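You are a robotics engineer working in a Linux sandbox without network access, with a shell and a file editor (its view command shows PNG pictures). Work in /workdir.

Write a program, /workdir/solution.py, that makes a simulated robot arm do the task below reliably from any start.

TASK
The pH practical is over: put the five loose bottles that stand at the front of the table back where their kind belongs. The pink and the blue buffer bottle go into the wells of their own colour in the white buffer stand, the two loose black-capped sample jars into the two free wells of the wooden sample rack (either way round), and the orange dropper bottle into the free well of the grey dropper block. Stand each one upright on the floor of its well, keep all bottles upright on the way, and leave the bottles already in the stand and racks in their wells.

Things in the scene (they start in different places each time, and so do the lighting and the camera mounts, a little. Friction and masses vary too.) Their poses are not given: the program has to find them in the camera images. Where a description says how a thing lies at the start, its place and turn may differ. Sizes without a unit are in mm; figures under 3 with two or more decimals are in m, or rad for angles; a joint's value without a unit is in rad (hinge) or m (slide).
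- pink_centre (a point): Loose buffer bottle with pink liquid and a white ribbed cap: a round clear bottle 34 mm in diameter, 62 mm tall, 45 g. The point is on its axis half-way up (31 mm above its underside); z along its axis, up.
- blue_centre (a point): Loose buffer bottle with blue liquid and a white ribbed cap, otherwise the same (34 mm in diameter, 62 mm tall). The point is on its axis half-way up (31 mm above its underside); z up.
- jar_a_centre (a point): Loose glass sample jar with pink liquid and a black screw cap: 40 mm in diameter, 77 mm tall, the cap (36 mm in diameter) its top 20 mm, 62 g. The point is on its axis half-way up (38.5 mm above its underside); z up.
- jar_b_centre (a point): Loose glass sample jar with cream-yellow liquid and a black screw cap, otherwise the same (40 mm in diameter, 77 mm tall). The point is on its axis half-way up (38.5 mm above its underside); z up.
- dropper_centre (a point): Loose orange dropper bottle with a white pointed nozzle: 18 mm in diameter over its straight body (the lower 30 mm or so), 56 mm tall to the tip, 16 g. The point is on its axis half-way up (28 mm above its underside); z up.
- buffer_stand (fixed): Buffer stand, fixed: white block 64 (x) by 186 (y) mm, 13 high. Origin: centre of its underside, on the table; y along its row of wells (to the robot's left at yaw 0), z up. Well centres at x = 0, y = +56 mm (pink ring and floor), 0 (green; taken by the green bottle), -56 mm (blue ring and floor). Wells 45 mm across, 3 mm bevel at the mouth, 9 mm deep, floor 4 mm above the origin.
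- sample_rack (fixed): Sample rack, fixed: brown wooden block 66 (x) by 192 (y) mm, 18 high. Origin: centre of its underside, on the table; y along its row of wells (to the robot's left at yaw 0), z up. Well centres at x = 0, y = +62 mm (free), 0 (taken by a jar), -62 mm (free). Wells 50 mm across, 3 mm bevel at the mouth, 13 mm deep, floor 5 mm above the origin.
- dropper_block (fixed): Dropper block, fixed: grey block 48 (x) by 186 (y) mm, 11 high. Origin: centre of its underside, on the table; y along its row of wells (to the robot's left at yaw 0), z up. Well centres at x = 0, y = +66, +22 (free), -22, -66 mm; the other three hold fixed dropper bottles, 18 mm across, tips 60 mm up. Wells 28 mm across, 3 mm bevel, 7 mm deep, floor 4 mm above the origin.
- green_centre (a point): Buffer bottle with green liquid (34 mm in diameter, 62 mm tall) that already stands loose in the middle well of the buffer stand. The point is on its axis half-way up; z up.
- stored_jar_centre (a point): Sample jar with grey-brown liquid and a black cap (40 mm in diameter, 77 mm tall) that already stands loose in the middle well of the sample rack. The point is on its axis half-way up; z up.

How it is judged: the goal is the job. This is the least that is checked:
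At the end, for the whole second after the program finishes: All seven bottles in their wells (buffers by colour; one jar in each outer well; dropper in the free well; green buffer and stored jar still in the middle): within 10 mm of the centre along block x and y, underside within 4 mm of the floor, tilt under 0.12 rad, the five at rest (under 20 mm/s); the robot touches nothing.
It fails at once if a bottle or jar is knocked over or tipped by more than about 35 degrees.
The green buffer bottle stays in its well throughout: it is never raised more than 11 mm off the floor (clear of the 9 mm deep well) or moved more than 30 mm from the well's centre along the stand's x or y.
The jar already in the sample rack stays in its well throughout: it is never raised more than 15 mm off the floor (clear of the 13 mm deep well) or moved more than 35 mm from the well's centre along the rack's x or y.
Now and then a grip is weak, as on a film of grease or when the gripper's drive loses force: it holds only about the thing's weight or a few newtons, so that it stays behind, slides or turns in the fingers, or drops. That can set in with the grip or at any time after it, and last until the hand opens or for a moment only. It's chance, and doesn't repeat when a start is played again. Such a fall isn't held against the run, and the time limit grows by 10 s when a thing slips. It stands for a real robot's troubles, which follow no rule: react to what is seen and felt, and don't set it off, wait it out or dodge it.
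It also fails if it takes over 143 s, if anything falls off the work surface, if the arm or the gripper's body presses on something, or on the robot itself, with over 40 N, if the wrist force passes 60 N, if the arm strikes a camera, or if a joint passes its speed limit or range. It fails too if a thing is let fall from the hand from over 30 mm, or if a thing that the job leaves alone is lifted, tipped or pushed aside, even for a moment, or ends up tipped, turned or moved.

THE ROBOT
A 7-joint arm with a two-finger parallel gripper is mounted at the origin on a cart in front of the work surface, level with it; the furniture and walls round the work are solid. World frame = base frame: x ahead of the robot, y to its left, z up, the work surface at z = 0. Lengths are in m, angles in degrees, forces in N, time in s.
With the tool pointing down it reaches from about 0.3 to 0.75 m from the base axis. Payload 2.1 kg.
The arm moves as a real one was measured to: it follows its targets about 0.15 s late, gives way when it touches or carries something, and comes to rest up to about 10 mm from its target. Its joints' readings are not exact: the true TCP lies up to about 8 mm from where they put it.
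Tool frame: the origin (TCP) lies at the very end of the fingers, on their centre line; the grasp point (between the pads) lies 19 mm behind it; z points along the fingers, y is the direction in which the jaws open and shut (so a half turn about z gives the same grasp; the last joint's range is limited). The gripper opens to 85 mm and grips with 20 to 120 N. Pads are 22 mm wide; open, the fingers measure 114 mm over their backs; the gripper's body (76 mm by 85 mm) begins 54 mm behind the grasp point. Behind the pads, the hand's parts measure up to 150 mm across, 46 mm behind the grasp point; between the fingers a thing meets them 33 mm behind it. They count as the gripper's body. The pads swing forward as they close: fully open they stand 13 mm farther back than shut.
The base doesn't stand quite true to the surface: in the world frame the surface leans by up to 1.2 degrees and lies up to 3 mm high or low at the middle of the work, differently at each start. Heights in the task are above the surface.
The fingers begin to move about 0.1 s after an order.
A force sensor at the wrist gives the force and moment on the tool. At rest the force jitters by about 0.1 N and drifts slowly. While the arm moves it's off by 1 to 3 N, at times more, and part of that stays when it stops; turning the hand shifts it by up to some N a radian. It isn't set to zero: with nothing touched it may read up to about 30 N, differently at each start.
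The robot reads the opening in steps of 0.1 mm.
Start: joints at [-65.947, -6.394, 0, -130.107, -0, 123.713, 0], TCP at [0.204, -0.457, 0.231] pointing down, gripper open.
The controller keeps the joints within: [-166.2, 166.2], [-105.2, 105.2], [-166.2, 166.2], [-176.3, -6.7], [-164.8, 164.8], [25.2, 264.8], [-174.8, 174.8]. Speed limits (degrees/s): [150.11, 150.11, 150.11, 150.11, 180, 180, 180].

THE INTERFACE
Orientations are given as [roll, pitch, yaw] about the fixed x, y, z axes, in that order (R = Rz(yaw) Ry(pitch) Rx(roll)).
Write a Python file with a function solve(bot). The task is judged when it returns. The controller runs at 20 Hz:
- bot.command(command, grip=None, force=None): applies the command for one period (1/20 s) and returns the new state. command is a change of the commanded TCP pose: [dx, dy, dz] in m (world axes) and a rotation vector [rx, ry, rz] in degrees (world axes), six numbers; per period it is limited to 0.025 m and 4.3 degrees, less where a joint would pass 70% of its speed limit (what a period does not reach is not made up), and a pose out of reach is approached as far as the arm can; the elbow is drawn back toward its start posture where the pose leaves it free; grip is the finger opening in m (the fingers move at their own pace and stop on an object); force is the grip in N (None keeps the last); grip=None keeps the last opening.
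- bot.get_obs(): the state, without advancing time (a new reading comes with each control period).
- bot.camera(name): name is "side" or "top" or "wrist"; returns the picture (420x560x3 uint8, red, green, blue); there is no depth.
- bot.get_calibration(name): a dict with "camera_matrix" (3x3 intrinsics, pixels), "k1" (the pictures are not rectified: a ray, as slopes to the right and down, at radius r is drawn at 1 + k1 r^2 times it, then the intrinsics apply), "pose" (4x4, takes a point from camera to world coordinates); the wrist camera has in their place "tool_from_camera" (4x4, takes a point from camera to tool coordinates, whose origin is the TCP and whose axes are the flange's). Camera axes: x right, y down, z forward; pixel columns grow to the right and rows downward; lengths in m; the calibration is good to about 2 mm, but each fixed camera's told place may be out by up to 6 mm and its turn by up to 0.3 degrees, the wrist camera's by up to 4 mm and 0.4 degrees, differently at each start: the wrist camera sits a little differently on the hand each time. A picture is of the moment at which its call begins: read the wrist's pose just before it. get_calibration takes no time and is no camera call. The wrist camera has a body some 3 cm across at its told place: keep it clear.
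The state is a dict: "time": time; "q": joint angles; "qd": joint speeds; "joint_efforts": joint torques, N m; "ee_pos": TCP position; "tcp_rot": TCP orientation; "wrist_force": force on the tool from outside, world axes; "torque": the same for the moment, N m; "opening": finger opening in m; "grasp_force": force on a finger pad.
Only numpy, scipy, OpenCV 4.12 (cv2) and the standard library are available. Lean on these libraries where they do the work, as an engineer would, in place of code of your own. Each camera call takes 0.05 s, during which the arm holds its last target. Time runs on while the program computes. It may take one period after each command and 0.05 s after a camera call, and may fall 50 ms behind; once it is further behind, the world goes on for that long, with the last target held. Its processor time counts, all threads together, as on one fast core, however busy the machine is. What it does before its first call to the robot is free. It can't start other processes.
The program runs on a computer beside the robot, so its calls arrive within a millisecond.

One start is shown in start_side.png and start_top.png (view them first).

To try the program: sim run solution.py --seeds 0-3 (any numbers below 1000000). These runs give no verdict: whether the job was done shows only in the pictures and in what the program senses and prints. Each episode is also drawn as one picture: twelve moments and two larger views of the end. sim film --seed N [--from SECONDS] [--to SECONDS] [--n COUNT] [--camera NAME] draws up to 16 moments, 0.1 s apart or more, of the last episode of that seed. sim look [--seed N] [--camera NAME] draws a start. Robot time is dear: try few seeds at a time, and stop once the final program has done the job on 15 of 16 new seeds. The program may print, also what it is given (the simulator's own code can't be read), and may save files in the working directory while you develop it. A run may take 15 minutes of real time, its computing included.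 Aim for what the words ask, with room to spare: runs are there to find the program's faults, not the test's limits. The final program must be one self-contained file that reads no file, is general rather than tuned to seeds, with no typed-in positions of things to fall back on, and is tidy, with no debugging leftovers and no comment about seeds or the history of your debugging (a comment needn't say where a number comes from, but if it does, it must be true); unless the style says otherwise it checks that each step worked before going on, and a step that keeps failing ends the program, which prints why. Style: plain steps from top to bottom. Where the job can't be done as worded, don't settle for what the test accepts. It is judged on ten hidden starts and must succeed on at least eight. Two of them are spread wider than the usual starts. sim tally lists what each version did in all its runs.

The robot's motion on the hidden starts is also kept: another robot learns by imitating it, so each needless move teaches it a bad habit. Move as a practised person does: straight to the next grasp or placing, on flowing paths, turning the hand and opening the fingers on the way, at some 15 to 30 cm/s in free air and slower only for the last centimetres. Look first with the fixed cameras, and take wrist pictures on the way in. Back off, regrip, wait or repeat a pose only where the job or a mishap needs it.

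View /workdir/start_side.png

View /workdir/start_top.png

```bash
cd /workdir; ls -la; sim --help; sim run --help; sim look --help; sim film --help; nproc; python3 -c "import cv2,scipy;print(cv2.__version__,scipy.__version__)"
```

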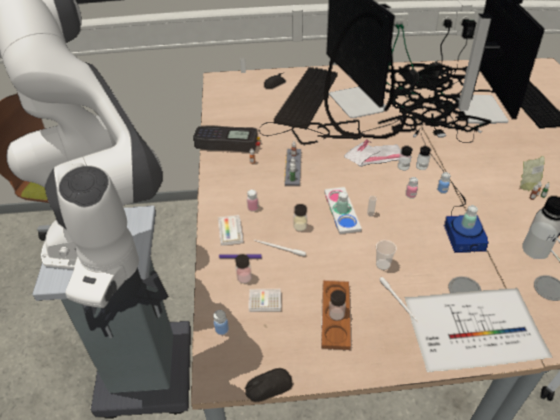

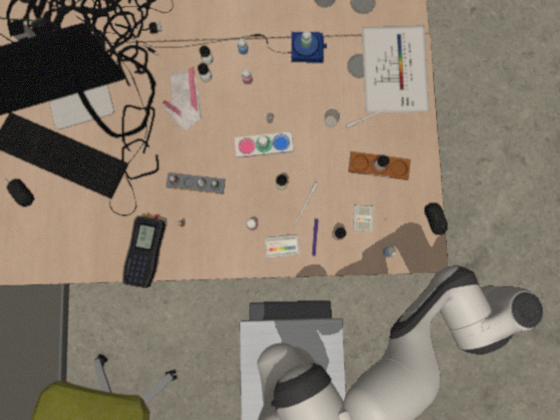

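```text
total 664
drwxr-xr-x  3 agent agent   4096 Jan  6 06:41 .
drwxr-xr-x 23 root  root    4096 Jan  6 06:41 ..
drwxr-xr-x  2 agent agent   4096 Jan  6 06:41 pics
-rw-r--r--  1 agent agent 286646 Jan  1  1970 start_side.png
-rw-r--r--  1 agent agent 380714 Jan  1  1970 start_top.png
usage: sim [-h] {run,look,film,tally} ...

positional arguments:
  {run,look,film,tally}

options:
  -h, --help            show this help message and exit
usage: sim run [-h] [--seeds SEEDS] [--film] program

positional arguments:
  program

options:
  -h, --help     show this help message and exit
  --seeds SEEDS
  --film
usage: sim look [-h] [--seed SEED] [--camera CAMERA]

options:
  -h, --help       show this help message and exit
  --seed SEED
  --camera CAMERA
usage: sim film [-h] [--seed SEED] [--from START] [--to STOP] [--n N]
                [--camera CAMERA]

options:
  -h, --help       show this help message and exit
  --seed SEED
  --from START
  --to STOP
  --n N
  --camera CAMERA
4
4.12.0 1.16.1
```

```bash
cd /workdir; for s in 0 1 2; do sim look --seed $s; done; sim look --seed 0 --camera wrist; ls -la pics; python3 -c "
import cv2
for n in ['side','top']:
    im=cv2.imread(f'start_{n}.png'); 
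    c=im[110:410,170:490] if n=='side' else im[20:290,130:460]
    cv2.imwrite(f'/tmp/{n}.png',cv2.resize(c,None,fx=4,fy=4,interpolation=cv2.INTER_CUBIC))
"; sim tally
```

View /tmp/side.png

View /tmp/top.png

```text
picture: /workdir/pics/look_1.png
picture: /workdir/pics/look_2.png
picture: /workdir/pics/look_3.png
picture: /workdir/pics/look_4.png
total 1240
drwxr-xr-x 2 agent agent   4096 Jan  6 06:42 .
drwxr-xr-x 3 agent agent   4096 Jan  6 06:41 ..
-rw-r--r-- 1 agent agent 285860 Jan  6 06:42 look_1.png
-rw-r--r-- 1 agent agent 289934 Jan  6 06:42 look_2.png
-rw-r--r-- 1 agent agent 293323 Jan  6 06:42 look_3.png
-rw-r--r-- 1 agent agent 387635 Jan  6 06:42 look_4.png
no runs yet
```

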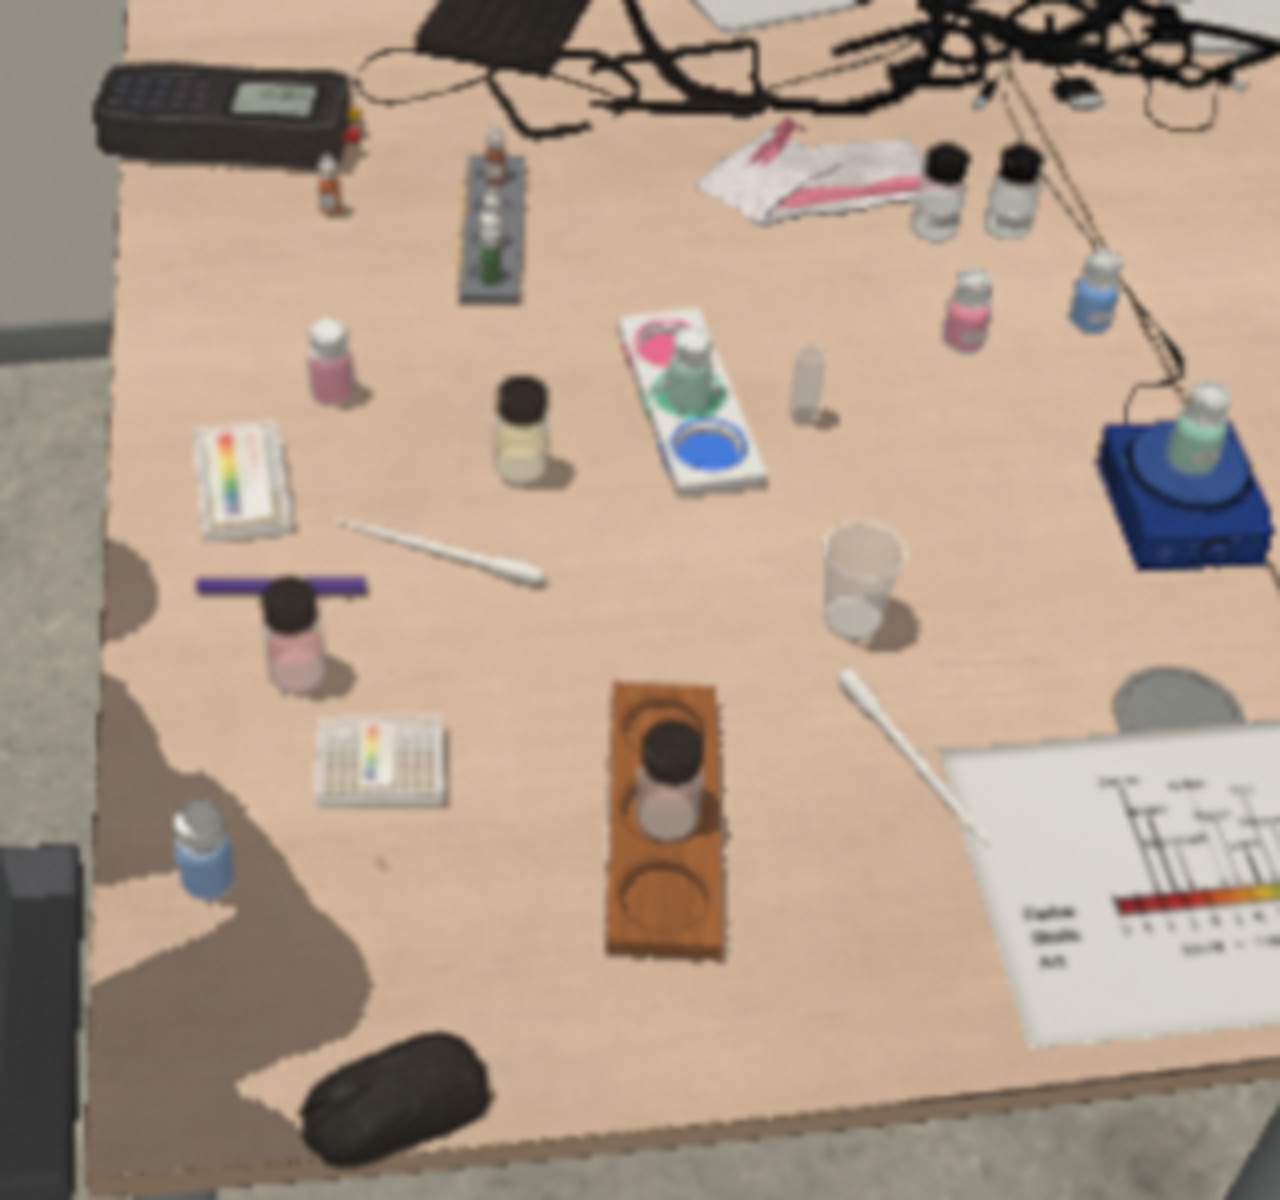

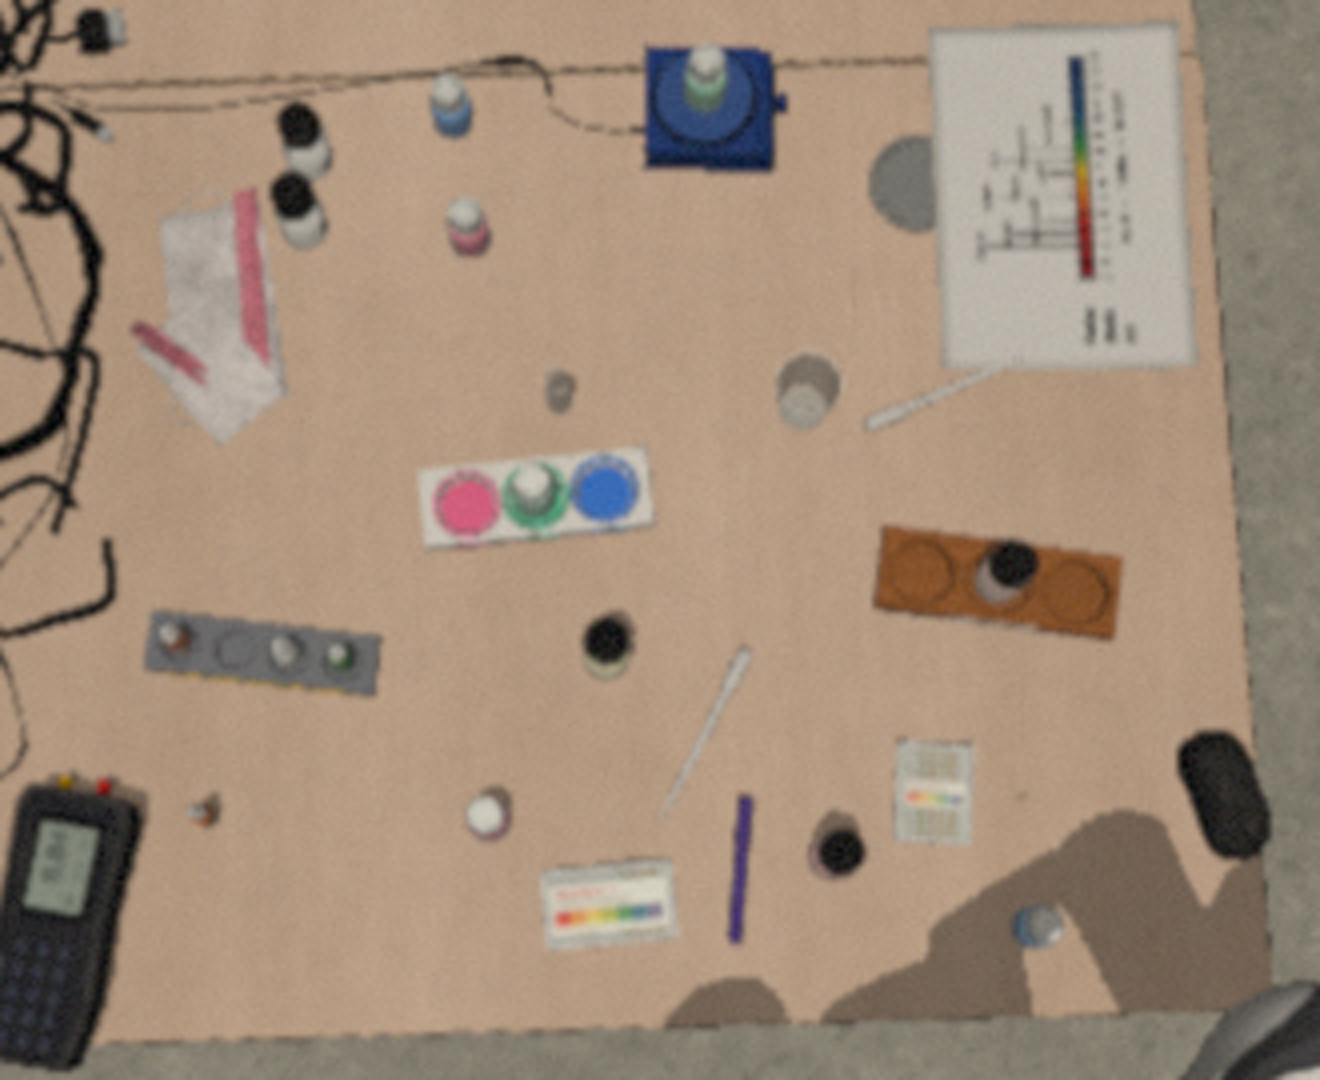

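```bash
cd /workdir; python3 -c "
import cv2,numpy as np
ims=[cv2.imread(f'pics/look_{i}.png') for i in (1,2,3,4)]
print([i.shape for i in ims])
cv2.imwrite('/tmp/a.png',cv2.resize(np.vstack([np.hstack(ims[:2]),np.hstack(ims[2:])]),None,fx=1.6,fy=1.6,interpolation=cv2.INTER_CUBIC))
"
```

View /tmp/a.png

```text
[(420, 560, 3), (420, 560, 3), (420, 560, 3), (420, 560, 3)]
```

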